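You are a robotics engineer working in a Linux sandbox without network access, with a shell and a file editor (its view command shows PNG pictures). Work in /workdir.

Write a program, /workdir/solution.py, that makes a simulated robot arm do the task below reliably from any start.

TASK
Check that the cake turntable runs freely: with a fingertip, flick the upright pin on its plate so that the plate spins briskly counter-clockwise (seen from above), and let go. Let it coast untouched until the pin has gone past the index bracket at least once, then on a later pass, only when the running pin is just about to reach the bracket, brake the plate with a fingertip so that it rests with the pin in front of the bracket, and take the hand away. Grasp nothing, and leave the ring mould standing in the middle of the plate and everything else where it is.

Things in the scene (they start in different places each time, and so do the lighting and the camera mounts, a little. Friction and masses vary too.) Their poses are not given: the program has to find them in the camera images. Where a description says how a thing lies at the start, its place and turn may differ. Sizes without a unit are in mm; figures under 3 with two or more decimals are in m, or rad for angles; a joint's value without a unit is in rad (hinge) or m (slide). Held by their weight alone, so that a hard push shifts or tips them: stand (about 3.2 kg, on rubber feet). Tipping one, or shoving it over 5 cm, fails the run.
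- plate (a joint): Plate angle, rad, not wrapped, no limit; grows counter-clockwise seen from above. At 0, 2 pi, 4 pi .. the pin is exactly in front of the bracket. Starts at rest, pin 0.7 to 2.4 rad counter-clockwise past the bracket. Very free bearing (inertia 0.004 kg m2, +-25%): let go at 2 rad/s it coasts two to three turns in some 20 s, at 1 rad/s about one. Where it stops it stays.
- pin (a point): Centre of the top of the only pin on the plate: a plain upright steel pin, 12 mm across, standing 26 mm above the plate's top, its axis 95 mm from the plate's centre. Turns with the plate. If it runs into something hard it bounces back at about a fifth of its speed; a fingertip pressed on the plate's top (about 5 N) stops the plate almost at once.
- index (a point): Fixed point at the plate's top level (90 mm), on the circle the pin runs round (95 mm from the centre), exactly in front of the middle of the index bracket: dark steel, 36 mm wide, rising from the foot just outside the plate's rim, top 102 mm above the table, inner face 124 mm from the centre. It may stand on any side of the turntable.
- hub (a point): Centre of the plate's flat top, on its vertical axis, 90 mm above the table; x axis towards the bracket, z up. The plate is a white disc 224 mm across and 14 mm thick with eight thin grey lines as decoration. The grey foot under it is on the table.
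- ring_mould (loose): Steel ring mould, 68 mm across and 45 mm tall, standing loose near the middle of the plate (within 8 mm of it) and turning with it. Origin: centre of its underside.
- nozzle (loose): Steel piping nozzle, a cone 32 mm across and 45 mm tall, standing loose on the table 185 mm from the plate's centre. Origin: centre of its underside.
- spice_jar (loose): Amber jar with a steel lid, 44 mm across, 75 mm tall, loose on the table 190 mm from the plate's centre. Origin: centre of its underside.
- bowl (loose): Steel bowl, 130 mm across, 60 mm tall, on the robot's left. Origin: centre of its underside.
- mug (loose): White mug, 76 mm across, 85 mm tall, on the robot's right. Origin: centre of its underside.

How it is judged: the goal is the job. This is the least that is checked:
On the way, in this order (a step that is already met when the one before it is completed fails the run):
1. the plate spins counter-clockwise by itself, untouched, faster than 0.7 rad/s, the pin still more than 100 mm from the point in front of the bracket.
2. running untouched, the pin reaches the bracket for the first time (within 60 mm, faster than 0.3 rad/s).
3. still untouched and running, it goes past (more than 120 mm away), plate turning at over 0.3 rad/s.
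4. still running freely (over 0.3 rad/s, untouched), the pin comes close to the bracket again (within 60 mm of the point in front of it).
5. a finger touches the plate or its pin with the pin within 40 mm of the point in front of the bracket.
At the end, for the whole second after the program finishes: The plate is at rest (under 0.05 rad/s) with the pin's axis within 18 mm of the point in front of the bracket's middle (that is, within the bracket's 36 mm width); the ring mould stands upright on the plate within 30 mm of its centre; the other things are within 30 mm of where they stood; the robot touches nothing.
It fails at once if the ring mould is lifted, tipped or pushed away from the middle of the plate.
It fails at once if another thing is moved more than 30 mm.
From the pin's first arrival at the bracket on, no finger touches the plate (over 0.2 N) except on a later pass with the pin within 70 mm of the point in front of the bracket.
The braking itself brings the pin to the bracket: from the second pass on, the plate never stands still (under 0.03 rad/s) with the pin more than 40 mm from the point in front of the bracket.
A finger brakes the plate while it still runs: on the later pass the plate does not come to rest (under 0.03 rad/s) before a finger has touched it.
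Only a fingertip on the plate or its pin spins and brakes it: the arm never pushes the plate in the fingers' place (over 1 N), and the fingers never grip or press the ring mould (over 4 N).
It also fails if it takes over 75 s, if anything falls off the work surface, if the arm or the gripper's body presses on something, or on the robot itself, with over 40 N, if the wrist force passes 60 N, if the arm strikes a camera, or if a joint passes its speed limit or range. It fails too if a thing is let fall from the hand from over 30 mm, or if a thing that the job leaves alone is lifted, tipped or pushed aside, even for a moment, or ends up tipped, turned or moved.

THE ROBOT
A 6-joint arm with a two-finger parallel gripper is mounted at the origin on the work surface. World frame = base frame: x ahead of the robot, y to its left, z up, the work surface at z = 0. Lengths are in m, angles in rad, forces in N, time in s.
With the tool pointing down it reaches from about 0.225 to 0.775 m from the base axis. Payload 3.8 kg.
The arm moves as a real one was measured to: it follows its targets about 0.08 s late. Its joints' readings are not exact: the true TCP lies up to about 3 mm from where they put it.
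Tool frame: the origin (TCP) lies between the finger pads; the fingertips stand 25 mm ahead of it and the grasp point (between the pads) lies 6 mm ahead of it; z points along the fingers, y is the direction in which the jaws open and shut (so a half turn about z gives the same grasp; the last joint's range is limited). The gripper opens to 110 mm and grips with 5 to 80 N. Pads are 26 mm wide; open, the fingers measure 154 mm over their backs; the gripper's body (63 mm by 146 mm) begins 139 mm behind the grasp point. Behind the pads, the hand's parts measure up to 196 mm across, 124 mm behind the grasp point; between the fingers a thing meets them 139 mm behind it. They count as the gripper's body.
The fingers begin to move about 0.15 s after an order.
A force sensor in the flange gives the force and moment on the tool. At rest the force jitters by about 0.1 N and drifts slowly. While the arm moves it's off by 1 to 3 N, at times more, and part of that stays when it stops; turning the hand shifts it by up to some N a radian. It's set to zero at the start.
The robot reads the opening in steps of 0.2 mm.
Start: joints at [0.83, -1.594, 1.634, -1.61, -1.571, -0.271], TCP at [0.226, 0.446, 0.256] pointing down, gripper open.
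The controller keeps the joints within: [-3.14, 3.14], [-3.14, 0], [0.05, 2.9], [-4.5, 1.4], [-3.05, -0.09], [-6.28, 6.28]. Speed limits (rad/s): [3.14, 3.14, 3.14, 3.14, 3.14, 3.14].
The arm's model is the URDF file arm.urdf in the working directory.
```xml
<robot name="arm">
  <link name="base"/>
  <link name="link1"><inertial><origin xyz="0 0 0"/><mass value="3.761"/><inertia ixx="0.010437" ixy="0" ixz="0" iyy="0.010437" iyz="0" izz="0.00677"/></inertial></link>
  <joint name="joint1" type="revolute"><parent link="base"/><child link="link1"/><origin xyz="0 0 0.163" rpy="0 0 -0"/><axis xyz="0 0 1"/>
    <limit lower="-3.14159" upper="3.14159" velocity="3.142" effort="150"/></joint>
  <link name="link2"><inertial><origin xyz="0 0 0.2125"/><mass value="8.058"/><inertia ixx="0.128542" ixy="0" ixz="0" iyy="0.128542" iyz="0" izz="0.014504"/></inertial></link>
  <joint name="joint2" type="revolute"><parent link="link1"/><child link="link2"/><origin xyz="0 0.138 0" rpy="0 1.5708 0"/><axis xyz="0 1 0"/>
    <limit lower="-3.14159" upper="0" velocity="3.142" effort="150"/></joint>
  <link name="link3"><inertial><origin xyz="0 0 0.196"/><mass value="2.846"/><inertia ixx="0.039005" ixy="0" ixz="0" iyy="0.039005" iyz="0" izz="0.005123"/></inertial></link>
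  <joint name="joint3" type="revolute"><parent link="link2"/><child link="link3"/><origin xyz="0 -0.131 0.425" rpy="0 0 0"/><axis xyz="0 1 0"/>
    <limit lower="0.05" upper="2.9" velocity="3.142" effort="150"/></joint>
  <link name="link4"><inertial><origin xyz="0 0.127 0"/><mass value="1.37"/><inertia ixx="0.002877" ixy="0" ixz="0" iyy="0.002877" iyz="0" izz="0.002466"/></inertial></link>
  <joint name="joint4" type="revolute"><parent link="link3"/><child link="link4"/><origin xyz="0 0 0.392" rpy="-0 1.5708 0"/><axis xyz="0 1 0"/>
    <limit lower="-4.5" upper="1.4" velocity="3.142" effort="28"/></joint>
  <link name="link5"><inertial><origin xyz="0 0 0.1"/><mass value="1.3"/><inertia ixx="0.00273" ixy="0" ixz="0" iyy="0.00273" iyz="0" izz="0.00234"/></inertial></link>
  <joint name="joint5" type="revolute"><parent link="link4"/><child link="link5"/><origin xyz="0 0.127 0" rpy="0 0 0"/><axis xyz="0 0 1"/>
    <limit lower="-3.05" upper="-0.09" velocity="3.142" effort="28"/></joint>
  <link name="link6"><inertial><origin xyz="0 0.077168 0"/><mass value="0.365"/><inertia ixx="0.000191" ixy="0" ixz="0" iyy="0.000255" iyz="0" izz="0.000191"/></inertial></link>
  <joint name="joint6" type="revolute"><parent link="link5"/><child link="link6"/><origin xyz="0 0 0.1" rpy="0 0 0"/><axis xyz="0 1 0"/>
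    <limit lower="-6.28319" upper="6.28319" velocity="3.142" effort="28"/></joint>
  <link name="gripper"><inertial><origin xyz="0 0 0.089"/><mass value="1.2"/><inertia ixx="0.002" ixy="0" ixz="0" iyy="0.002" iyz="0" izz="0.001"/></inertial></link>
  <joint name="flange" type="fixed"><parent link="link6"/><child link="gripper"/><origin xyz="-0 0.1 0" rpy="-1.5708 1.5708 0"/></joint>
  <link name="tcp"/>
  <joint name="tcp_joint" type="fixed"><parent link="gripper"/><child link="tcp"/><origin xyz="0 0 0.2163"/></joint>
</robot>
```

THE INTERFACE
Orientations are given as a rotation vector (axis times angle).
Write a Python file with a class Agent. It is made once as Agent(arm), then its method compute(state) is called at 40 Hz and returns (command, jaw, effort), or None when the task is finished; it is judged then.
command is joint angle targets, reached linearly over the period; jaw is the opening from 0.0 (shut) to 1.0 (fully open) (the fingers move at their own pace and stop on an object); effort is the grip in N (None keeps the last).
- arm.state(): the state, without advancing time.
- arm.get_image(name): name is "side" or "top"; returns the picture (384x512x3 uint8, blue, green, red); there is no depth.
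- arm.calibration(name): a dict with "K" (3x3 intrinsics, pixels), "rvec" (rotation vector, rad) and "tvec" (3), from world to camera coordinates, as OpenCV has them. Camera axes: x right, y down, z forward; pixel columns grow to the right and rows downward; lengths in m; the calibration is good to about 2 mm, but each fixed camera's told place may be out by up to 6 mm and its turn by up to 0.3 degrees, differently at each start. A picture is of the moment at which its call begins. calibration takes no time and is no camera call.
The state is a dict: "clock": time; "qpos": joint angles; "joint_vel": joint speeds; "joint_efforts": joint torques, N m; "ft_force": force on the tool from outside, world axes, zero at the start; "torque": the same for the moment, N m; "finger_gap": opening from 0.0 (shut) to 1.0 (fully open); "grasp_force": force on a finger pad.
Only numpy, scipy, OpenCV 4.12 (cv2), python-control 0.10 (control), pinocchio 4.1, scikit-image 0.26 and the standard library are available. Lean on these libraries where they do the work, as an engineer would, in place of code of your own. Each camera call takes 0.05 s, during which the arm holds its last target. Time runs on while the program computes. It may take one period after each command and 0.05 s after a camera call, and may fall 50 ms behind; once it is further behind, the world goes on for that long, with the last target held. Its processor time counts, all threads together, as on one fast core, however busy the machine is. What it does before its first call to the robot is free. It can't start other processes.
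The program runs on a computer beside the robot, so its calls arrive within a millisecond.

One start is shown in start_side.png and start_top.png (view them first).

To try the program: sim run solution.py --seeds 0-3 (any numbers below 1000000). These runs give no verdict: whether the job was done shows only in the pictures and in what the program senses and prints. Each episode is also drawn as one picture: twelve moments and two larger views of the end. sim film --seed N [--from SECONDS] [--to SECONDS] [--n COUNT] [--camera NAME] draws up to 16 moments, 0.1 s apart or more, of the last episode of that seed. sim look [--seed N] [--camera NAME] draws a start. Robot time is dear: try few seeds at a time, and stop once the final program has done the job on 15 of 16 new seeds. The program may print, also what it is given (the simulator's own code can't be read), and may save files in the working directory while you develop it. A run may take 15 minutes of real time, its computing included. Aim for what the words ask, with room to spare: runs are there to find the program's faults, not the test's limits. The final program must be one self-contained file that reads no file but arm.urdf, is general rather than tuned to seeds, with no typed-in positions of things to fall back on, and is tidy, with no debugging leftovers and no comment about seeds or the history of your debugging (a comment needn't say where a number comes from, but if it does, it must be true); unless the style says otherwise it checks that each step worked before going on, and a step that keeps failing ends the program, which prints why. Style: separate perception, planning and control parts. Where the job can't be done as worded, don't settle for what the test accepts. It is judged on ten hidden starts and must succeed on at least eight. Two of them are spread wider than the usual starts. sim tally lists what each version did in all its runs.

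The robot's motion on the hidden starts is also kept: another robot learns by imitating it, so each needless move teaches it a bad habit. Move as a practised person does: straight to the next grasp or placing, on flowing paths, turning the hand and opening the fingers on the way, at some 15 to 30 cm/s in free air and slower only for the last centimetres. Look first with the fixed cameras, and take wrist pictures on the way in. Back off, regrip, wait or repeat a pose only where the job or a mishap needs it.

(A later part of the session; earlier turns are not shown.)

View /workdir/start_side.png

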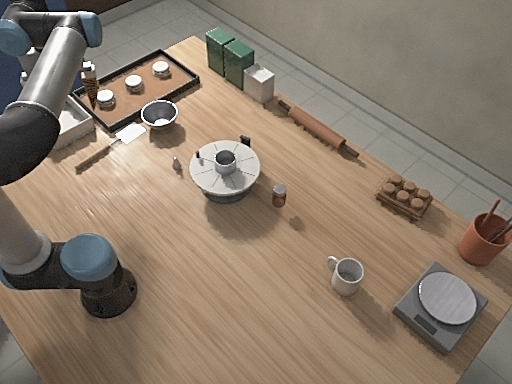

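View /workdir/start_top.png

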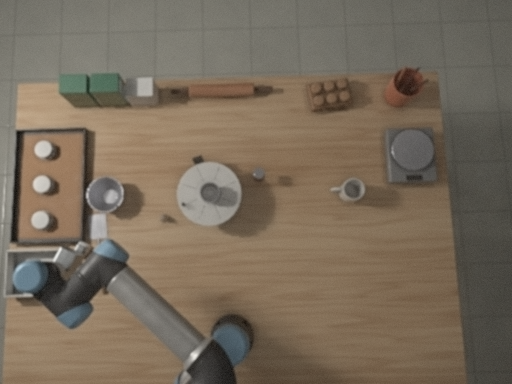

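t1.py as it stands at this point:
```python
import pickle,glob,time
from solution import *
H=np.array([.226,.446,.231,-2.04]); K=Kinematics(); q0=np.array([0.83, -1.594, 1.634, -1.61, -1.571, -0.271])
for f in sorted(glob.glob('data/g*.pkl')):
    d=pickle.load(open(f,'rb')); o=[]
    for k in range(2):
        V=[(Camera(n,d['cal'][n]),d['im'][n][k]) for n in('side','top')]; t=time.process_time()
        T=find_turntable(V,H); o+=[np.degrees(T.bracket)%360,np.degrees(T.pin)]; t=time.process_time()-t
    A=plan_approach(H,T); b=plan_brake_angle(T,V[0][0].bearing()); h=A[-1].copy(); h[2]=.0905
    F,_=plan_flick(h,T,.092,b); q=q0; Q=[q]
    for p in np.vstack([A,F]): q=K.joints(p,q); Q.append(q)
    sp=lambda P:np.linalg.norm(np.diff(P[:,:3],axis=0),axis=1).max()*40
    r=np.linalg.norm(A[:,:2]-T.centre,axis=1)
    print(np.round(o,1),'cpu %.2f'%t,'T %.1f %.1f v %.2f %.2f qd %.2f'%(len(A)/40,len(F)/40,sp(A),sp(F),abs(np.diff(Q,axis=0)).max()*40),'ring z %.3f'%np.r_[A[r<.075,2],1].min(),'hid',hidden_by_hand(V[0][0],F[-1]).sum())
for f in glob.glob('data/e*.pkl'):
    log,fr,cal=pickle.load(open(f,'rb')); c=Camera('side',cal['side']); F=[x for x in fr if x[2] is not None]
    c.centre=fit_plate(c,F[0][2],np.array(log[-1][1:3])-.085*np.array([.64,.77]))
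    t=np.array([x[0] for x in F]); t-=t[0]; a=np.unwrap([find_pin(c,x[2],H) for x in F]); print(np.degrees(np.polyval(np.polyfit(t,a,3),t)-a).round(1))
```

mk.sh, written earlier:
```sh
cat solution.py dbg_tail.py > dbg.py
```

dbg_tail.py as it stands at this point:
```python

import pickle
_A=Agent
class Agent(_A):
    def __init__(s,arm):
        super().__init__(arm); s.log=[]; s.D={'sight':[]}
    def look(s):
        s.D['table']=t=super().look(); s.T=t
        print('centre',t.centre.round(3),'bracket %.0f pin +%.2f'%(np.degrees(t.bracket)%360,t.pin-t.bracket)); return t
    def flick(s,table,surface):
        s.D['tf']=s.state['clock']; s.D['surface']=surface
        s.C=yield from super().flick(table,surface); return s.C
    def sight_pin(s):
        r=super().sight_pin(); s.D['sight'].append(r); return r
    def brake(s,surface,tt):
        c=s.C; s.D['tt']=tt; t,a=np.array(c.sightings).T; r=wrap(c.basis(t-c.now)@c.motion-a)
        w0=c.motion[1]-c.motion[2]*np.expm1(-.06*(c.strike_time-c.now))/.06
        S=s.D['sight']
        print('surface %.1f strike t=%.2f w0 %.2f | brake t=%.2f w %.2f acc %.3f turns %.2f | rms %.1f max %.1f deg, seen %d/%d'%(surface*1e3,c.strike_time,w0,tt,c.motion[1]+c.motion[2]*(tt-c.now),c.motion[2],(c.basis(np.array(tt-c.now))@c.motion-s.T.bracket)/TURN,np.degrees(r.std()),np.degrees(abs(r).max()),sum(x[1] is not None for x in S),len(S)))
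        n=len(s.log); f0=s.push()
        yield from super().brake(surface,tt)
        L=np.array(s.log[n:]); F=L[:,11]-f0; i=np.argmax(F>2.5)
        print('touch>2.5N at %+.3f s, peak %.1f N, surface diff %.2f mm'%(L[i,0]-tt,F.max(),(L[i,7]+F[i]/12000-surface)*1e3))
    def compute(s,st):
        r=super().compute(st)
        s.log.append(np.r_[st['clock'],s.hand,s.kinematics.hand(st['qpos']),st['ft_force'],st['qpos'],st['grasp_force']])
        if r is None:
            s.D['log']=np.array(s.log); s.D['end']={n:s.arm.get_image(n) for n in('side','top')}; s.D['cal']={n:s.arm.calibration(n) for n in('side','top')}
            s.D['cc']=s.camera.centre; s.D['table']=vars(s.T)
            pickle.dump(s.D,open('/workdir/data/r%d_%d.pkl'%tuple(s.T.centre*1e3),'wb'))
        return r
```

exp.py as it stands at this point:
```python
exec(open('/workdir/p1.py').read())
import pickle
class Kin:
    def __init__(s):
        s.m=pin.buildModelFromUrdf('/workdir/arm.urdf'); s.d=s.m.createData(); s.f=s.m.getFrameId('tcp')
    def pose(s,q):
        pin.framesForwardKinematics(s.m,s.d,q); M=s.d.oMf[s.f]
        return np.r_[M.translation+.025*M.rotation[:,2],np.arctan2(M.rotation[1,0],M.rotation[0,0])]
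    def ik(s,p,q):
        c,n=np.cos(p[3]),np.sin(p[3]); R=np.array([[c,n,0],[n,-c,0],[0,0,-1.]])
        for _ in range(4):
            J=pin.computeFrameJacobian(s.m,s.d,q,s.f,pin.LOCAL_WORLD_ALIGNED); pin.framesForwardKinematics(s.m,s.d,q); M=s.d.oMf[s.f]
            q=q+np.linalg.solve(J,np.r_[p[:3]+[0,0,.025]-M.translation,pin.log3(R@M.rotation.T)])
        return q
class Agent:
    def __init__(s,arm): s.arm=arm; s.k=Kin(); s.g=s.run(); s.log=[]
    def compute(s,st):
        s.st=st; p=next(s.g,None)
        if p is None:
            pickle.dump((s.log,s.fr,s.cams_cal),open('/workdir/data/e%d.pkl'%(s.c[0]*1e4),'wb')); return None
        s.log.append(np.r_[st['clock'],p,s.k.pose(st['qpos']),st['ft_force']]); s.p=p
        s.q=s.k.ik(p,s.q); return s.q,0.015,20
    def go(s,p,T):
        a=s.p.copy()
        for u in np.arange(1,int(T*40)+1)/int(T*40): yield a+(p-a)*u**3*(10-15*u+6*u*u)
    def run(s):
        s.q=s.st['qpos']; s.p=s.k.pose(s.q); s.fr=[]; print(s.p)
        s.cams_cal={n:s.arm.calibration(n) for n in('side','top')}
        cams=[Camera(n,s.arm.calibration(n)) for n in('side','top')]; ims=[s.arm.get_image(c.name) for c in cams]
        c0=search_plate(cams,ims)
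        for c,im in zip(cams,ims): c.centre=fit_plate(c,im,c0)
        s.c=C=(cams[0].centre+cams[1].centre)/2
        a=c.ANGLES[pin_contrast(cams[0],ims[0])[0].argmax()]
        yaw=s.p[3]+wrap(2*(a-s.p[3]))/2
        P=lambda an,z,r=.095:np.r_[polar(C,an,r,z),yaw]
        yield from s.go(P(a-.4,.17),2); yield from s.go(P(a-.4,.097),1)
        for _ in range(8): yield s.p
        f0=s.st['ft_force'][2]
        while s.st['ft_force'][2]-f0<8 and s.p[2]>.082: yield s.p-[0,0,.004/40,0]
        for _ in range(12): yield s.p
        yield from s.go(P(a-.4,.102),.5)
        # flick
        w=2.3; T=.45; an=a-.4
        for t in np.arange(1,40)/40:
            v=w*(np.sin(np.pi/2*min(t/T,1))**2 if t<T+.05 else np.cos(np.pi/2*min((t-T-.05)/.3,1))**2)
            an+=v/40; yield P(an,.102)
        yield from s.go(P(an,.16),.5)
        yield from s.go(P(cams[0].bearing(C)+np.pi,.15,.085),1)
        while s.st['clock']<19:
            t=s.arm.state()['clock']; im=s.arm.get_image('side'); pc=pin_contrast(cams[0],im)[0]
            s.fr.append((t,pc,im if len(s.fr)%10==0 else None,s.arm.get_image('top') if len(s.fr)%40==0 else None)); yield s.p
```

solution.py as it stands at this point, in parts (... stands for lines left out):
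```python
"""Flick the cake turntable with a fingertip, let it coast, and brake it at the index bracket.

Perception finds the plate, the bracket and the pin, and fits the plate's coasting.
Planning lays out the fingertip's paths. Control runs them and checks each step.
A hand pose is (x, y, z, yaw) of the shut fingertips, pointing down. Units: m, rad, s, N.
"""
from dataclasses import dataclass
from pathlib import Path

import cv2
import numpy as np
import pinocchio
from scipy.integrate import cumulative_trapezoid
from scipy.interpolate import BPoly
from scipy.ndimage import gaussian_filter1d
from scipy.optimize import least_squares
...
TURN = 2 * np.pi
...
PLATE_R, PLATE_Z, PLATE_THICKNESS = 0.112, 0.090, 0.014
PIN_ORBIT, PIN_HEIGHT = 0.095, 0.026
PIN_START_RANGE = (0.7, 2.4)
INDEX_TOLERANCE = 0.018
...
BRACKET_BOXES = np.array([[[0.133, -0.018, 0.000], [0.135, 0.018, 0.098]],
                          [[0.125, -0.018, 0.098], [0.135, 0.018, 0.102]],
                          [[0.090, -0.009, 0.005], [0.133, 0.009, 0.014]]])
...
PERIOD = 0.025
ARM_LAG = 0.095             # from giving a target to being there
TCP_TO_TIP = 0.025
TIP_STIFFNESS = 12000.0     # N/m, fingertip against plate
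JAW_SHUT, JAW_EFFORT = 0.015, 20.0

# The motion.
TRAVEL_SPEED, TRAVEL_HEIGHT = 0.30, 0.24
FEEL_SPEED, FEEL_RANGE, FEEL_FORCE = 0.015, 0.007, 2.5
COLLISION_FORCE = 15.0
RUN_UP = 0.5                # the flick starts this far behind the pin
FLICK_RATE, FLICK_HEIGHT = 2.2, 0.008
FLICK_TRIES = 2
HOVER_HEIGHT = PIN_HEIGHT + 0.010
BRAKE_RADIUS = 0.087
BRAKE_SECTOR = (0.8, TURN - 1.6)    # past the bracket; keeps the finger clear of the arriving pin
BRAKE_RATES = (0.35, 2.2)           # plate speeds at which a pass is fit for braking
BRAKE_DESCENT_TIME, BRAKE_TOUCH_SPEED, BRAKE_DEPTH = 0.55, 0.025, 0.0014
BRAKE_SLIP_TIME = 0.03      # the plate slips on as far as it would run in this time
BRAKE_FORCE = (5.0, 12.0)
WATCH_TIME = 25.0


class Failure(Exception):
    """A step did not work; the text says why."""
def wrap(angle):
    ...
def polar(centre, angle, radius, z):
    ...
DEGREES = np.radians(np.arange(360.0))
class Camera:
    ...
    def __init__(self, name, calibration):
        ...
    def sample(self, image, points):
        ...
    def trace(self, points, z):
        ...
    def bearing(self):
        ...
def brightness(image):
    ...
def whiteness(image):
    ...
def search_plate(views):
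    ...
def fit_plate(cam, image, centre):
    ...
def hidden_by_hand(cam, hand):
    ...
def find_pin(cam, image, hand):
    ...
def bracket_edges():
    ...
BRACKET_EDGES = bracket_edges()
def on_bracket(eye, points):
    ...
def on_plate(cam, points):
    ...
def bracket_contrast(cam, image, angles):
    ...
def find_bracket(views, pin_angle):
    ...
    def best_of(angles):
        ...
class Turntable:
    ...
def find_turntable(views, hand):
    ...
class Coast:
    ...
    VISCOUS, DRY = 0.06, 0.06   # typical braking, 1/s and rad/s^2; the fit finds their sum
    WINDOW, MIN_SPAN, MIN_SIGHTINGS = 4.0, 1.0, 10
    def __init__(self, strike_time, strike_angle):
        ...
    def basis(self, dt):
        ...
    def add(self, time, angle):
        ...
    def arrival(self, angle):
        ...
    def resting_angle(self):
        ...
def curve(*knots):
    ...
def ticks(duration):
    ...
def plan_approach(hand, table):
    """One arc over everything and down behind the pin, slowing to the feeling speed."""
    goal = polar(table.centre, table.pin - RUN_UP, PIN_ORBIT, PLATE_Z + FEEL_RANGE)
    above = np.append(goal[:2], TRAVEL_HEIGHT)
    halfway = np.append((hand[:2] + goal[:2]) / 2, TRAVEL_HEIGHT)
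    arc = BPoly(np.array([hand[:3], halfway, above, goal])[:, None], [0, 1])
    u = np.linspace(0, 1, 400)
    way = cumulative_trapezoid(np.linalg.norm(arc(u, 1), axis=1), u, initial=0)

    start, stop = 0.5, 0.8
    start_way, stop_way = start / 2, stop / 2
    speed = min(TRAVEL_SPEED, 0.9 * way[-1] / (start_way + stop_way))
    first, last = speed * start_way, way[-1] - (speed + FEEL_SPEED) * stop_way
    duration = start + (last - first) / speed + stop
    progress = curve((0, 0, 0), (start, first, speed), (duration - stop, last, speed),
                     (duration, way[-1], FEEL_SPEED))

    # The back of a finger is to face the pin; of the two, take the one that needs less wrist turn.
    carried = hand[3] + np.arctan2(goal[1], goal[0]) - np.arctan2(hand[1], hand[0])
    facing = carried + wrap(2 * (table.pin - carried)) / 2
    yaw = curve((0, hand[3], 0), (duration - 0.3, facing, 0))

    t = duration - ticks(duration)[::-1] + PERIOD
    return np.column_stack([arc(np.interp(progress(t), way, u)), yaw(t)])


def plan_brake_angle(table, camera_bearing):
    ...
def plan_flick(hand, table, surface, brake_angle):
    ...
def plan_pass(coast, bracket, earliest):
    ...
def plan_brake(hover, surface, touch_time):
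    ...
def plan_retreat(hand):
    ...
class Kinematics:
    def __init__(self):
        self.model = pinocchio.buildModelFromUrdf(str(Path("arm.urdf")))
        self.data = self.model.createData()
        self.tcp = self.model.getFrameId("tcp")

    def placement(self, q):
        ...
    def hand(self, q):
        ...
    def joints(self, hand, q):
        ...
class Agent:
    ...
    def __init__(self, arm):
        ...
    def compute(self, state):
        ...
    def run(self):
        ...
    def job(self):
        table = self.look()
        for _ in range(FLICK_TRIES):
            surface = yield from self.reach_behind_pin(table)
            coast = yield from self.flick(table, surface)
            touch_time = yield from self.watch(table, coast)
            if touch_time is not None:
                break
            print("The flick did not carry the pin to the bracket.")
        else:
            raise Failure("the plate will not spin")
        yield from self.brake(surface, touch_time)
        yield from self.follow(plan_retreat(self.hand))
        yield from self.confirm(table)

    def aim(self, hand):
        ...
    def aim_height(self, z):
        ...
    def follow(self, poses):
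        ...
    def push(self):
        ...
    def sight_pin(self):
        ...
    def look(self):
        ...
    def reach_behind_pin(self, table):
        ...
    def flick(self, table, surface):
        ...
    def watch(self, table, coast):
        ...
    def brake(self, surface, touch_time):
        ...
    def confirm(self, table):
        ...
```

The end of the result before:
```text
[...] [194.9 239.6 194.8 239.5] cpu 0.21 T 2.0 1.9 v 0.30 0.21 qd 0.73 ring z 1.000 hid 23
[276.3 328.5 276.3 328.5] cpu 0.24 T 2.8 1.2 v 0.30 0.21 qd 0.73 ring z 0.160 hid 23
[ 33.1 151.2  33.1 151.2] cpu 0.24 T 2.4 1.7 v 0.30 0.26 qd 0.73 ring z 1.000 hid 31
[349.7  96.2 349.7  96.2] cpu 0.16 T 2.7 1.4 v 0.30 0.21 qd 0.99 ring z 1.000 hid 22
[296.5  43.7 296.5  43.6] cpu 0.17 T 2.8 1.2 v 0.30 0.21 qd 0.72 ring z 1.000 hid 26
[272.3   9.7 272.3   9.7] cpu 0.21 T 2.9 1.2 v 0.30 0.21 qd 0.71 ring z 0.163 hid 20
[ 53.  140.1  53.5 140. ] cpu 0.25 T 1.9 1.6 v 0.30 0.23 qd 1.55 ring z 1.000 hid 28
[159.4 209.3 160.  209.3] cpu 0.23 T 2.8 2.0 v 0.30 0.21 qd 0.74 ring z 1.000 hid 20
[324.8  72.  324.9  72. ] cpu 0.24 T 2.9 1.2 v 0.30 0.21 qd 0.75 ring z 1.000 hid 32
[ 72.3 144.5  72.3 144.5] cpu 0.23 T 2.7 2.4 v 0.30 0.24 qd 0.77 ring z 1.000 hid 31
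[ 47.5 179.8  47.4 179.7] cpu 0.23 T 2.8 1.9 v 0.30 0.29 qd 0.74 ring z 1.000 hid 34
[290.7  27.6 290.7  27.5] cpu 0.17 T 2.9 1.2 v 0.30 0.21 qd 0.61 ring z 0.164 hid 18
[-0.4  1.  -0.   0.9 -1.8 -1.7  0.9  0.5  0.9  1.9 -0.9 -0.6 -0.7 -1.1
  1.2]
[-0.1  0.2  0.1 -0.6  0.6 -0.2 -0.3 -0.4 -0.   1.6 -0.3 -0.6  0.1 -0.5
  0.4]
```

```bash
cd /workdir; python3 - <<'E'
s=open('solution.py').read()
s=s.replace('from pathlib import Path\n','').replace('str(Path("arm.urdf"))','"arm.urdf"')
s=s.replace('halfway, above, goal])','halfway, above, above, goal])')
s=s.replace('''            print("The flick did not carry the pin to the bracket.")
''','''            print("The flick did not carry the pin to the bracket.")
            yield from self.follow(plan_retreat(self.hand))
''')
open('solution.py','w').write(s)
E
python3 t1.py | cut -c20- | sort -k13 | head -5; sh mk.sh; time sim run dbg.py --seeds 0-3
```

```text


6  0.6 -0.2 -0.3 -0.4 -0.   1.6 -0.3 -0.6  0.1 -0.5
9 -1.8 -1.7  0.9  0.5  0.9  1.9 -0.9 -0.6 -0.7 -1.1
140. ] cpu 0.24 T 2.0 1.6 v 0.30 0.23 qd 1.42 ring z 1.000 hid 28
seed 0: ran (10.97 s)
  peaks (forces smoothed over 0.04 s; joint_speed as a share of its limit): {'wrist_N': 10.7, 'joint_speed': 0.26}
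  printed:
    centre [0.527 0.055] bracket 189 pin +2.08
    surface 92.1 strike t=3.89 w0 3.07 | brake t=7.95 w 2.04 acc -0.233 turns 1.99 | rms 0.8 max 1.5 deg, seen 31/33
    touch>2.5N at +0.025 s, peak 11.2 N, surface diff 0.18 mm
    Done: the pin rests +2.4 mm from the middle of the bracket.
seed 1: ran (11.22 s)
  peaks (forces smoothed over 0.04 s; joint_speed as a share of its limit): {'wrist_N': 11.55, 'joint_speed': 0.23}
  printed:
    centre [0.568 0.071] bracket 160 pin +1.22
    surface 92.0 strike t=3.59 w0 2.86 | brake t=8.19 w 2.02 acc -0.165 turns 1.99 | rms 0.5 max 1.3 deg, seen 31/33
    touch>2.5N at +0.011 s, peak 11.4 N, surface diff 0.32 mm
    Done: the pin rests -9.5 mm from the middle of the bracket.
seed 2: ran (12.35 s)
  peaks (forces smoothed over 0.04 s; joint_speed as a share of its limit): {'wrist_N': 9.09, 'joint_speed': 0.24}
  printed:
    centre [ 0.589 -0.146] bracket 216 pin +1.69
    surface 92.4 strike t=4.54 w0 2.64 | brake t=9.33 w 1.83 acc -0.154 turns 1.99 | rms 0.5 max 1.6 deg, seen 42/44
    touch>2.5N at +0.020 s, peak 9.3 N, surface diff 0.11 mm
    Done: the pin rests -2.2 mm from the middle of the bracket.
seed 3: ran (14.35 s)
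  peaks (forces smoothed over 0.04 s; joint_speed as a share of its limit): {'wrist_N': 6.74, 'joint_speed': 0.23}
  printed:
    centre [ 0.619 -0.058] bracket 29 pin +0.85
    surface 92.5 strike t=4.04 w0 2.98 | brake t=11.34 w 1.95 acc -0.118 turns 2.99 | rms 0.6 max 2.1 deg, seen 73/77
    touch>2.5N at +0.039 s, peak 7.8 N, surface diff -0.15 mm
    Done: the pin rests -6.7 mm from the middle of the bracket.
seed 0 drawn, picture: /workdir/pics/film_36_0.png
seed 1 drawn, picture: /workdir/pics/film_36_1.png
seed 2 drawn, picture: /workdir/pics/film_36_2.png
seed 3 drawn, picture: /workdir/pics/film_36_3.png
4 run

real	1m10.696s
user	0m0.068s
sys	0m0.021s
```

View /workdir/pics/film_36_1.png

```bash
cd /workdir; cat > an2.py <<'E'
import pickle,glob,sys
from solution import *
np.set_printoptions(precision=2,suppress=True,linewidth=200)
for f in sorted(glob.glob('data/r*.pkl')):
    D=pickle.load(open(f,'rb')); L=D['log']; tt=D['tt']; T=D['table']; print(f, np.degrees([wrap(a-T['bracket']) for t,a in D['sight'][-4:]]))
    i=np.searchsorted(L[:,0],tt); f0=L[i-6,9:12]
    p=L[i,1:3]-T['centre']; e=p/np.linalg.norm(p); n=np.array([-e[1],e[0]]); print('yaw vs radial',np.degrees(wrap(L[i,4]-np.arctan2(e[1],e[0]))))
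    for r in L[i-2:i+22]:
        F=r[9:12]-f0; print('%+.3f cmd %.2f z %.2f  tang %.2f  Ft %.2f Fr %.2f Fz %.2f'%(r[0]-tt,(r[3]-D['surface'])*1e3,(r[7]-D['surface'])*1e3,(r[5:7]-r[1:3])@n*1e3,F[:2]@n,F[:2]@e,F[2]))
E
python3 an2.py
```

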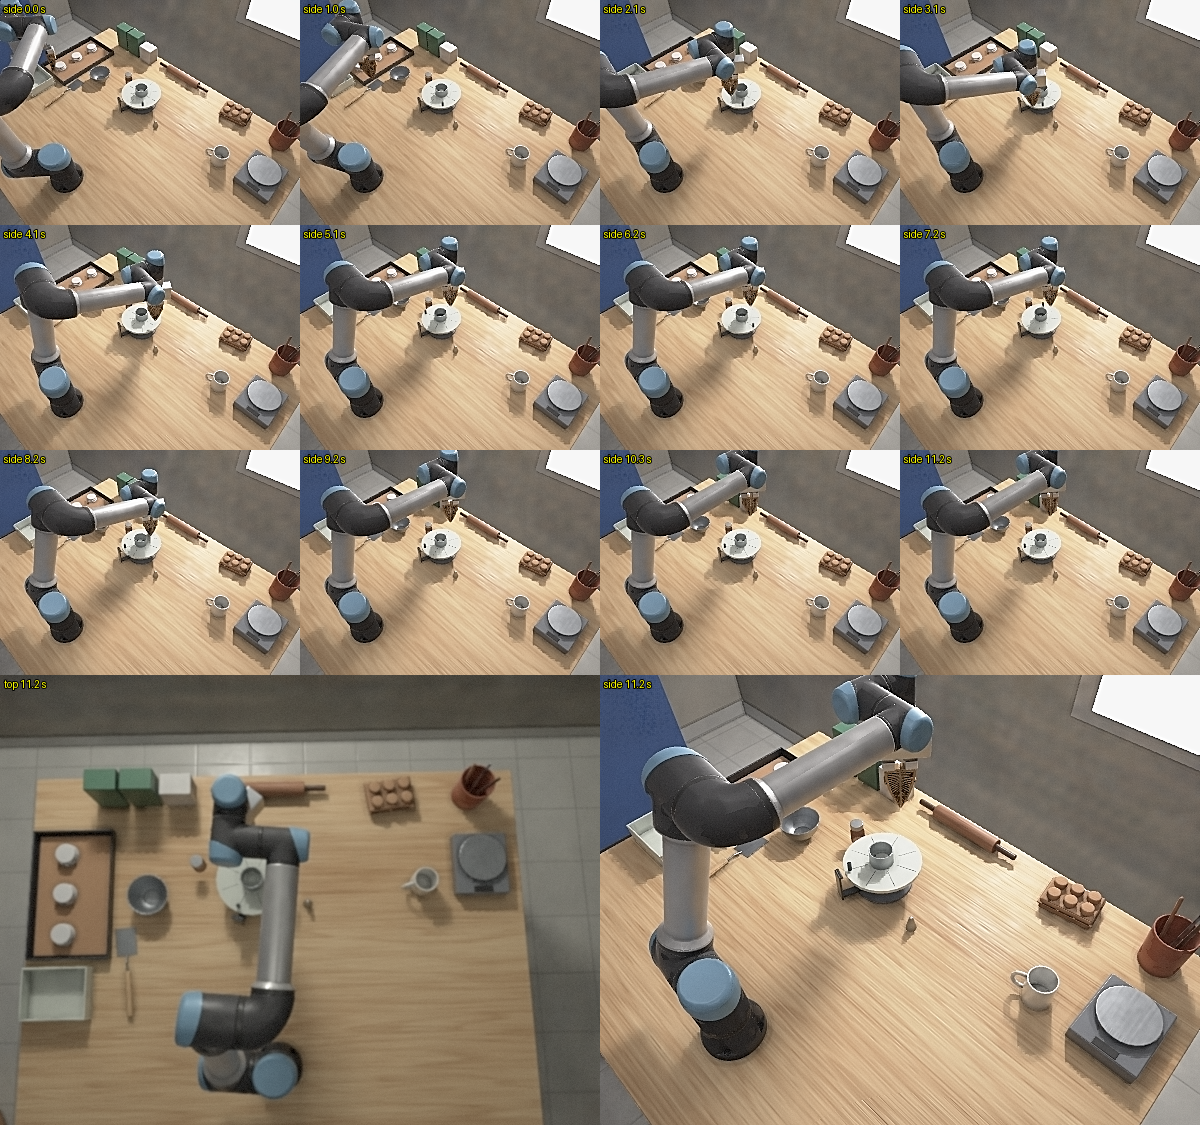

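```text
data/r526_55.pkl [1.46 1.44 1.46 1.46]
yaw vs radial 123.78738332414146
-0.025 cmd -1.28 z 0.75  tang 0.02  Ft 0.27 Fr 0.26 Fz 0.65
-0.000 cmd -1.39 z 0.04  tang 0.02  Ft 0.65 Fr -0.37 Fz 2.07
+0.025 cmd -1.40 z -0.47  tang 0.22  Ft 4.26 Fr -1.32 Fz 7.94
+0.050 cmd -1.40 z -0.64  tang 0.13  Ft -1.03 Fr -2.79 Fz 10.87
+0.075 cmd -1.40 z -0.69  tang -0.02  Ft -0.35 Fr -3.33 Fz 11.42
+0.100 cmd -1.40 z -0.69  tang -0.07  Ft 0.21 Fr -3.38 Fz 11.44
+0.125 cmd -1.40 z -0.68  tang -0.09  Ft 0.25 Fr -3.34 Fz 11.44
+0.150 cmd -1.40 z -0.68  tang -0.10  Ft 0.35 Fr -3.31 Fz 11.38
+0.175 cmd -1.40 z -0.66  tang -0.08  Ft 0.12 Fr -3.59 Fz 11.06
+0.200 cmd -1.40 z -0.65  tang -0.09  Ft 0.27 Fr -3.49 Fz 11.09
+0.225 cmd -1.40 z -0.63  tang -0.10  Ft 0.16 Fr -3.38 Fz 10.92
+0.250 cmd -1.40 z -0.63  tang -0.08  Ft -0.00 Fr -3.36 Fz 10.82
+0.275 cmd -1.40 z -0.64  tang -0.09  Ft -0.09 Fr -3.43 Fz 10.98
+0.300 cmd -1.40 z -0.63  tang -0.10  Ft -0.05 Fr -3.49 Fz 11.08
+0.325 cmd -1.38 z -0.62  tang -0.10  Ft 0.14 Fr -3.33 Fz 10.69
+0.350 cmd -1.23 z -0.63  tang -0.10  Ft 0.08 Fr -3.29 Fz 10.64
+0.375 cmd -0.84 z -0.63  tang -0.09  Ft -0.30 Fr -3.48 Fz 10.77
+0.400 cmd -0.12 z -0.58  tang -0.10  Ft -0.16 Fr -3.45 Fz 10.55
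+0.425 cmd 1.00 z -0.51  tang -0.09  Ft -0.12 Fr -2.96 Fz 8.50
+0.450 cmd 2.57 z -0.30  tang -0.07  Ft -0.03 Fr -2.16 Fz 6.16
+0.475 cmd 4.65 z 0.09  tang -0.04  Ft -0.03 Fr -0.77 Fz 1.92
+0.500 cmd 7.25 z 0.75  tang -0.00  Ft 0.16 Fr -0.17 Fz 0.02
+0.525 cmd 10.38 z 1.78  tang 0.02  Ft -0.37 Fr -0.02 Fz -0.49
+0.550 cmd 14.05 z 3.36  tang 0.05  Ft 0.34 Fr 0.39 Fz -0.98
data/r567_71.pkl [-5.72 -5.77 -5.72 -5.7 ]
yaw vs radial -133.65029454680595
-0.039 cmd -1.14 z 1.14  tang 0.01  Ft -0.58 Fr 1.17 Fz 0.97
-0.014 cmd -1.35 z 0.40  tang 0.01  Ft -0.67 Fr 0.99 Fz 1.50
+0.011 cmd -1.40 z -0.21  tang 0.16  Ft 4.54 Fr 0.31 Fz 7.53
+0.036 cmd -1.40 z -0.44  tang 0.22  Ft -1.64 Fr -1.69 Fz 11.17
+0.061 cmd -1.40 z -0.52  tang 0.00  Ft -0.48 Fr -2.99 Fz 12.04
+0.086 cmd -1.40 z -0.55  tang -0.05  Ft -0.65 Fr -3.53 Fz 12.34
+0.111 cmd -1.40 z -0.51  tang -0.06  Ft -0.65 Fr -3.44 Fz 12.51
+0.136 cmd -1.40 z -0.51  tang -0.07  Ft -0.52 Fr -3.34 Fz 12.19
+0.161 cmd -1.40 z -0.48  tang -0.09  Ft -0.72 Fr -3.43 Fz 11.93
+0.186 cmd -1.40 z -0.50  tang -0.08  Ft -0.62 Fr -3.57 Fz 11.85
+0.211 cmd -1.40 z -0.49  tang -0.09  Ft -0.65 Fr -3.22 Fz 11.79
+0.236 cmd -1.40 z -0.48  tang -0.07  Ft -0.85 Fr -3.50 Fz 11.59
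+0.261 cmd -1.40 z -0.48  tang -0.08  Ft -0.53 Fr -3.26 Fz 11.48
+0.286 cmd -1.40 z -0.47  tang -0.08  Ft -0.71 Fr -3.28 Fz 11.58
+0.311 cmd -1.40 z -0.47  tang -0.07  Ft -0.60 Fr -3.04 Fz 11.71
+0.336 cmd -1.38 z -0.47  tang -0.09  Ft -0.57 Fr -3.38 Fz 11.49
+0.361 cmd -1.23 z -0.48  tang -0.07  Ft -0.52 Fr -3.28 Fz 11.76
+0.386 cmd -0.84 z -0.46  tang -0.08  Ft -0.81 Fr -3.44 Fz 11.45
+0.411 cmd -0.12 z -0.42  tang -0.07  Ft -0.37 Fr -3.29 Fz 10.99
+0.436 cmd 1.00 z -0.36  tang -0.08  Ft -0.67 Fr -2.65 Fz 9.87
+0.461 cmd 2.58 z -0.16  tang -0.06  Ft -0.59 Fr -1.94 Fz 6.85
+0.486 cmd 4.65 z 0.24  tang -0.03  Ft -0.74 Fr -0.60 Fz 2.60
+0.511 cmd 7.25 z 0.85  tang -0.01  Ft -0.78 Fr 0.54 Fz -0.43
+0.536 cmd 10.39 z 1.86  tang 0.02  Ft -0.56 Fr 0.79 Fz -1.09
data/r589_-146.pkl [-1.5  -1.33 -1.32 -1.32]
yaw vs radial 140.8706597996145
-0.030 cmd -1.24 z 0.85  tang 0.01  Ft -0.58 Fr 0.13 Fz 1.18
-0.005 cmd -1.38 z 0.11  tang 0.02  Ft -0.39 Fr 0.06 Fz 1.95
+0.020 cmd -1.40 z -0.44  tang 0.18  Ft 4.88 Fr -0.62 Fz 8.21
+0.045 cmd -1.40 z -0.63  tang 0.15  Ft -1.14 Fr -2.26 Fz 10.77
+0.070 cmd -1.40 z -0.66  tang -0.04  Ft -0.44 Fr -3.11 Fz 10.93
+0.095 cmd -1.40 z -0.65  tang -0.12  Ft -0.48 Fr -3.34 Fz 10.95
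+0.120 cmd -1.40 z -0.64  tang -0.15  Ft -0.39 Fr -3.52 Fz 10.46
+0.145 cmd -1.40 z -0.61  tang -0.18  Ft -0.47 Fr -3.31 Fz 10.50
+0.170 cmd -1.40 z -0.61  tang -0.18  Ft -0.35 Fr -3.23 Fz 10.24
+0.195 cmd -1.40 z -0.61  tang -0.18  Ft -0.72 Fr -3.52 Fz 10.28
+0.220 cmd -1.40 z -0.58  tang -0.18  Ft -0.38 Fr -3.54 Fz 10.26
+0.245 cmd -1.40 z -0.58  tang -0.16  Ft -0.63 Fr -3.46 Fz 10.15
+0.270 cmd -1.40 z -0.58  tang -0.17  Ft -0.60 Fr -3.35 Fz 10.15
+0.295 cmd -1.40 z -0.59  tang -0.17  Ft -0.72 Fr -3.54 Fz 10.36
+0.320 cmd -1.38 z -0.58  tang -0.18  Ft -0.60 Fr -3.46 Fz 10.10
+0.345 cmd -1.23 z -0.59  tang -0.20  Ft -0.27 Fr -3.59 Fz 10.22
+0.370 cmd -0.84 z -0.59  tang -0.17  Ft -0.50 Fr -3.40 Fz 10.09
+0.395 cmd -0.12 z -0.53  tang -0.19  Ft -0.71 Fr -3.16 Fz 9.45
+0.420 cmd 0.99 z -0.47  tang -0.15  Ft -0.59 Fr -2.92 Fz 8.71
+0.445 cmd 2.57 z -0.28  tang -0.12  Ft -0.67 Fr -1.98 Fz 5.81
+0.470 cmd 4.64 z 0.12  tang -0.07  Ft -0.57 Fr -0.88 Fz 2.07
+0.495 cmd 7.23 z 0.75  tang -0.02  Ft -0.53 Fr -0.14 Fz 0.06
+0.520 cmd 10.36 z 1.77  tang 0.05  Ft -0.35 Fr -0.15 Fz -0.34
+0.545 cmd 14.02 z 3.30  tang 0.06  Ft -0.32 Fr -0.33 Fz -1.21
data/r618_-57.pkl [-4.   -4.   -4.03 -4.05]
yaw vs radial 174.4157967287452
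-0.036 cmd -1.18 z 1.09  tang 0.10  Ft 0.29 Fr -1.06 Fz -0.64
-0.011 cmd -1.36 z 0.30  tang 0.10  Ft 0.29 Fr -0.76 Fz -0.49
+0.014 cmd -1.40 z -0.32  tang 0.10  Ft 1.54 Fr -0.21 Fz 2.07
+0.039 cmd -1.40 z -0.79  tang 0.21  Ft 5.42 Fr -0.32 Fz 8.13
+0.064 cmd -1.40 z -0.90  tang 0.06  Ft -1.40 Fr -0.26 Fz 8.24
+0.089 cmd -1.40 z -0.78  tang -0.31  Ft 0.43 Fr -0.49 Fz 7.23
+0.114 cmd -1.40 z -0.77  tang -0.40  Ft 0.48 Fr -0.07 Fz 6.78
+0.139 cmd -1.40 z -0.75  tang -0.44  Ft 0.83 Fr -0.24 Fz 6.68
+0.164 cmd -1.40 z -0.76  tang -0.43  Ft 0.74 Fr -0.25 Fz 6.60
+0.189 cmd -1.40 z -0.74  tang -0.43  Ft 0.58 Fr -0.38 Fz 6.54
+0.214 cmd -1.40 z -0.75  tang -0.43  Ft 0.67 Fr -0.52 Fz 6.41
+0.239 cmd -1.40 z -0.75  tang -0.44  Ft 0.87 Fr -0.37 Fz 6.46
+0.264 cmd -1.40 z -0.74  tang -0.44  Ft 0.71 Fr -0.67 Fz 6.37
+0.289 cmd -1.40 z -0.74  tang -0.45  Ft 0.81 Fr -0.28 Fz 6.36
+0.314 cmd -1.38 z -0.72  tang -0.44  Ft 0.78 Fr -0.36 Fz 6.48
+0.339 cmd -1.23 z -0.72  tang -0.44  Ft 0.81 Fr -0.54 Fz 6.43
+0.364 cmd -0.84 z -0.71  tang -0.45  Ft 0.63 Fr -0.58 Fz 6.44
+0.389 cmd -0.13 z -0.68  tang -0.43  Ft 0.61 Fr -0.40 Fz 6.23
+0.414 cmd 0.99 z -0.61  tang -0.35  Ft 0.66 Fr -0.56 Fz 4.59
+0.439 cmd 2.56 z -0.41  tang -0.28  Ft 0.48 Fr -0.67 Fz 2.62
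+0.464 cmd 4.63 z -0.02  tang -0.15  Ft 0.73 Fr -0.54 Fz -0.65
+0.489 cmd 7.22 z 0.62  tang 0.03  Ft 0.50 Fr -0.73 Fz -1.46
+0.514 cmd 10.35 z 1.67  tang 0.18  Ft 0.08 Fr -0.40 Fz -1.73
+0.539 cmd 14.01 z 3.29  tang 0.23  Ft -0.16 Fr -0.54 Fz -1.38
```

```bash
cd /workdir; sed -i 's/^FLICK_RATE, FLICK_HEIGHT = 2.2,/FLICK_RATE, FLICK_HEIGHT = 1.95,/; s/^BRAKE_SLIP_TIME = 0.03 /BRAKE_SLIP_TIME = 0.018/' solution.py; sh mk.sh; sim run dbg.py --seeds 4-9 | grep -v drawn
cat > an3.py <<'E'
import pickle,glob,sys
from solution import *
np.set_printoptions(precision=1,suppress=True,linewidth=200)
for f in sorted(glob.glob('data/r*.pkl')):
    D=pickle.load(open(f,'rb')); c=Camera('side',D['cal']['side']); c.centre=D['cc']
    t,a=np.array([s for s in D['sight'] if s[1] is not None and s[0]<D['tt']]).T; a=np.unwrap(a); t=t-t[-1]
    B=Coast(0,0).basis(t); r=a-c.bearing()
    H=np.c_[B,np.sin(r),np.cos(r),np.sin(2*r),np.cos(2*r)]; x=np.linalg.lstsq(H,a)[0]; x0=np.linalg.lstsq(B,a)[0]
    p=Coast(0,0).basis(np.array(.75))
    print(f,'span %.1f rad'%np.ptp(a),np.degrees(x[3:]),'rms %.2f %.2f'%(np.degrees(np.std(B@x0-a)),np.degrees(np.std(H@x-a))),'pred diff mm %.1f'%(p@(x0-x[:3])*95),'acc %.3f %.3f'%(x0[2],x[2]),'final %.1f'%(95*wrap(D['sight'][-1][1]-D['table']['bracket'])))
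E
python3 an3.py
```

```text
seed 4: ran (11.37 s)
  peaks (forces smoothed over 0.04 s; joint_speed as a share of its limit): {'wrist_N': 10.28, 'joint_speed': 0.23}
  printed:
    centre [0.565 0.002] bracket 212 pin +1.71
    surface 92.2 strike t=4.11 w0 2.95 | brake t=8.36 w 2.18 acc -0.167 turns 1.99 | rms 0.6 max 1.6 deg, seen 33/35
    touch>2.5N at +0.018 s, peak 10.6 N, surface diff 0.18 mm
    Done: the pin rests +2.3 mm from the middle of the bracket.
seed 5: ran (11.8 s)
  peaks (forces smoothed over 0.04 s; joint_speed as a share of its limit): {'wrist_N': 11.52, 'joint_speed': 0.23}
  printed:
    centre [0.445 0.089] bracket 283 pin +0.74
    surface 92.0 strike t=3.69 w0 2.69 | brake t=8.78 w 1.90 acc -0.138 turns 1.99 | rms 1.2 max 3.6 deg, seen 44/47
    touch>2.5N at +0.021 s, peak 11.8 N, surface diff 0.11 mm
    Done: the pin rests -13.7 mm from the middle of the bracket.
seed 6: ran (11.5 s)
  peaks (forces smoothed over 0.04 s; joint_speed as a share of its limit): {'wrist_N': 7.07, 'joint_speed': 0.28}
  printed:
    centre [ 0.613 -0.034] bracket 315 pin +2.37
    surface 92.4 strike t=3.89 w0 2.59 | brake t=8.48 w 1.81 acc -0.154 turns 1.99 | rms 0.6 max 1.5 deg, seen 39/41
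    touch>2.5N at +0.020 s, peak 8.4 N, surface diff -0.10 mm
    Done: the pin rests -8.6 mm from the middle of the bracket.
seed 7: ran (11.47 s)
  peaks (forces smoothed over 0.04 s; joint_speed as a share of its limit): {'wrist_N': 10.49, 'joint_speed': 0.26}
  printed:
    centre [0.544 0.213] bracket 262 pin +1.18
    surface 92.2 strike t=3.59 w0 2.80 | brake t=8.44 w 1.86 acc -0.174 turns 1.99 | rms 0.9 max 2.2 deg, seen 42/44
    touch>2.5N at +0.009 s, peak 10.6 N, surface diff 0.17 mm
    Done: the pin rests -5.6 mm from the middle of the bracket.
seed 8: ran (10.8 s)
  peaks (forces smoothed over 0.04 s; joint_speed as a share of its limit): {'wrist_N': 11.7, 'joint_speed': 0.23}
  printed:
    centre [0.512 0.158] bracket 103 pin +2.17
    surface 92.0 strike t=3.24 w0 2.83 | brake t=7.79 w 1.76 acc -0.214 turns 1.99 | rms 0.4 max 0.9 deg, seen 30/31
    touch>2.5N at +0.014 s, peak 11.9 N, surface diff 0.31 mm
    Done: the pin rests -2.0 mm from the middle of the bracket.
seed 9: ran (10.85 s)
  peaks (forces smoothed over 0.04 s; joint_speed as a share of its limit): {'wrist_N': 11.68, 'joint_speed': 0.23}
  printed:
    centre [0.581 0.046] bracket 99 pin +1.93
    surface 92.0 strike t=3.59 w0 2.96 | brake t=7.82 w 2.09 acc -0.189 turns 1.99 | rms 0.9 max 2.5 deg, seen 26/26
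    touch>2.5N at +0.005 s, peak 11.7 N, surface diff 0.40 mm
    Done: the pin rests +1.1 mm from the middle of the bracket.
6 run
data/r445_89.pkl span 7.8 rad [-2.3  0.1  0.3  0.1] rms 1.17 0.71 pred diff mm 12.7 acc -0.133 -0.177 final -13.7
data/r511_158.pkl span 4.8 rad [ 0.5 12.6  0.  -1.8] rms 0.41 0.28 pred diff mm -77.7 acc -0.216 0.362 final -2.0
data/r526_55.pkl span 6.1 rad [-1.3  0.6  0.  -0. ] rms 0.75 0.50 pred diff mm 2.1 acc -0.233 -0.265 final 2.4
data/r544_213.pkl span 7.5 rad [-0.2  1.  -0.   0.1] rms 0.86 0.59 pred diff mm -0.3 acc -0.175 -0.178 final -5.6
data/r564_2.pkl span 6.5 rad [-0.9  0.4  0.1  0.1] rms 0.60 0.40 pred diff mm 2.2 acc -0.164 -0.185 final 2.3
data/r567_71.pkl span 5.7 rad [-0.2 -0.6 -0.5  0.4] rms 0.54 0.31 pred diff mm 5.9 acc -0.163 -0.192 final -9.5
data/r581_45.pkl span 4.6 rad [-1.6 20.9  0.4 -3.3] rms 0.86 0.36 pred diff mm -148.0 acc -0.191 0.981 final 1.1
data/r589_-146.pkl span 7.2 rad [-0.3  0.7  0.1  0.2] rms 0.55 0.36 pred diff mm -0.9 acc -0.151 -0.151 final -2.2
data/r613_-33.pkl span 6.5 rad [0.2 2.4 0.2 0.4] rms 0.58 0.42 pred diff mm 17.4 acc -0.154 -0.233 final -8.6
data/r618_-57.pkl span 13.9 rad [ 0.1  0.7 -0.2  0.1] rms 0.59 0.38 pred diff mm 1.3 acc -0.123 -0.125 final -6.7
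```

```bash
cd /workdir; mkdir -p old; mv data/r*.pkl old/; sed -i 's/^FLICK_RATE, FLICK_HEIGHT = 1.95,/FLICK_RATE, FLICK_HEIGHT = 1.85,/' solution.py
python3 - <<'E'
s=open('dbg_tail.py').read()
s=s.replace("""        super().__init__(arm); s.log=[]; s.D={'sight':[]}
""","""        s.log=[]; s.D={'sight':[],'frames':[]}
        class W:
            state=staticmethod(arm.state); calibration=staticmethod(arm.calibration)
            def get_image(_,n):
                t=arm.state()['clock']; im=arm.get_image(n); s.D['frames'].append((t,n,im,s.hand)); return im
        super().__init__(W())
    def job(s):
        h0=s.hand.copy()
        yield from super().job()
        s.D['n']=len(s.D['frames'])
        h=s.hand.copy(); g=h.copy(); g[:2]=[.35,.42]; u=curve((0,0,0),(1.5,1,0))
        for t in ticks(1.7): yield s.aim(h+(g-h)*u(t))
""")
s=s.replace("""        L=np.array(s.log[n:])""","""        s.arm.get_image('side')
        L=np.array(s.log[n:])""")
open('dbg_tail.py','w').write(s)
E
sh mk.sh; sim run dbg.py --seeds 5-8 | grep -v drawn
```

```text
seed 5: ran (13.85 s)
  peaks (forces smoothed over 0.04 s; joint_speed as a share of its limit): {'wrist_N': 11.43, 'joint_speed': 0.28}
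  printed:
    centre [0.445 0.089] bracket 283 pin +0.74
    surface 92.0 strike t=3.69 w0 2.60 | brake t=9.07 w 1.76 acc -0.139 turns 1.99 | rms 1.2 max 4.0 deg, seen 48/51
    touch>2.5N at +0.027 s, peak 11.9 N, surface diff 0.12 mm
    Done: the pin rests -12.6 mm from the middle of the bracket.
seed 6: ran (13.67 s, 0.05 s of it while the program computed)
  peaks (forces smoothed over 0.04 s; joint_speed as a share of its limit): {'wrist_N': 7.09, 'joint_speed': 0.32}
  printed:
    centre [ 0.613 -0.034] bracket 315 pin +2.37
    surface 92.4 strike t=3.89 w0 2.47 | brake t=8.85 w 1.63 acc -0.151 turns 2.00 | rms 0.6 max 1.5 deg, seen 43/46
    touch>2.5N at +0.029 s, peak 8.8 N, surface diff -0.05 mm
    Done: the pin rests -7.3 mm from the middle of the bracket.
seed 7: ran (13.66 s, 0.06 s of it while the program computed)
  peaks (forces smoothed over 0.04 s; joint_speed as a share of its limit): {'wrist_N': 10.47, 'joint_speed': 0.26}
  printed:
    centre [0.544 0.213] bracket 262 pin +1.18
    surface 92.2 strike t=3.59 w0 2.66 | brake t=8.82 w 1.69 acc -0.165 turns 2.00 | rms 0.9 max 2.0 deg, seen 47/49
    touch>2.5N at +0.028 s, peak 9.9 N, surface diff 0.18 mm
    Done: the pin rests -5.1 mm from the middle of the bracket.
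seed 8: ran (12.75 s)
  peaks (forces smoothed over 0.04 s; joint_speed as a share of its limit): {'wrist_N': 11.72, 'joint_speed': 0.23}
  printed:
    centre [0.512 0.158] bracket 103 pin +2.17
    surface 92.0 strike t=3.24 w0 2.73 | brake t=8.04 w 1.64 acc -0.207 turns 2.00 | rms 0.4 max 1.0 deg, seen 32/34
    touch>2.5N at +0.014 s, peak 12.2 N, surface diff 0.31 mm
    Done: the pin rests -0.3 mm from the middle of the bracket.
4 run
```

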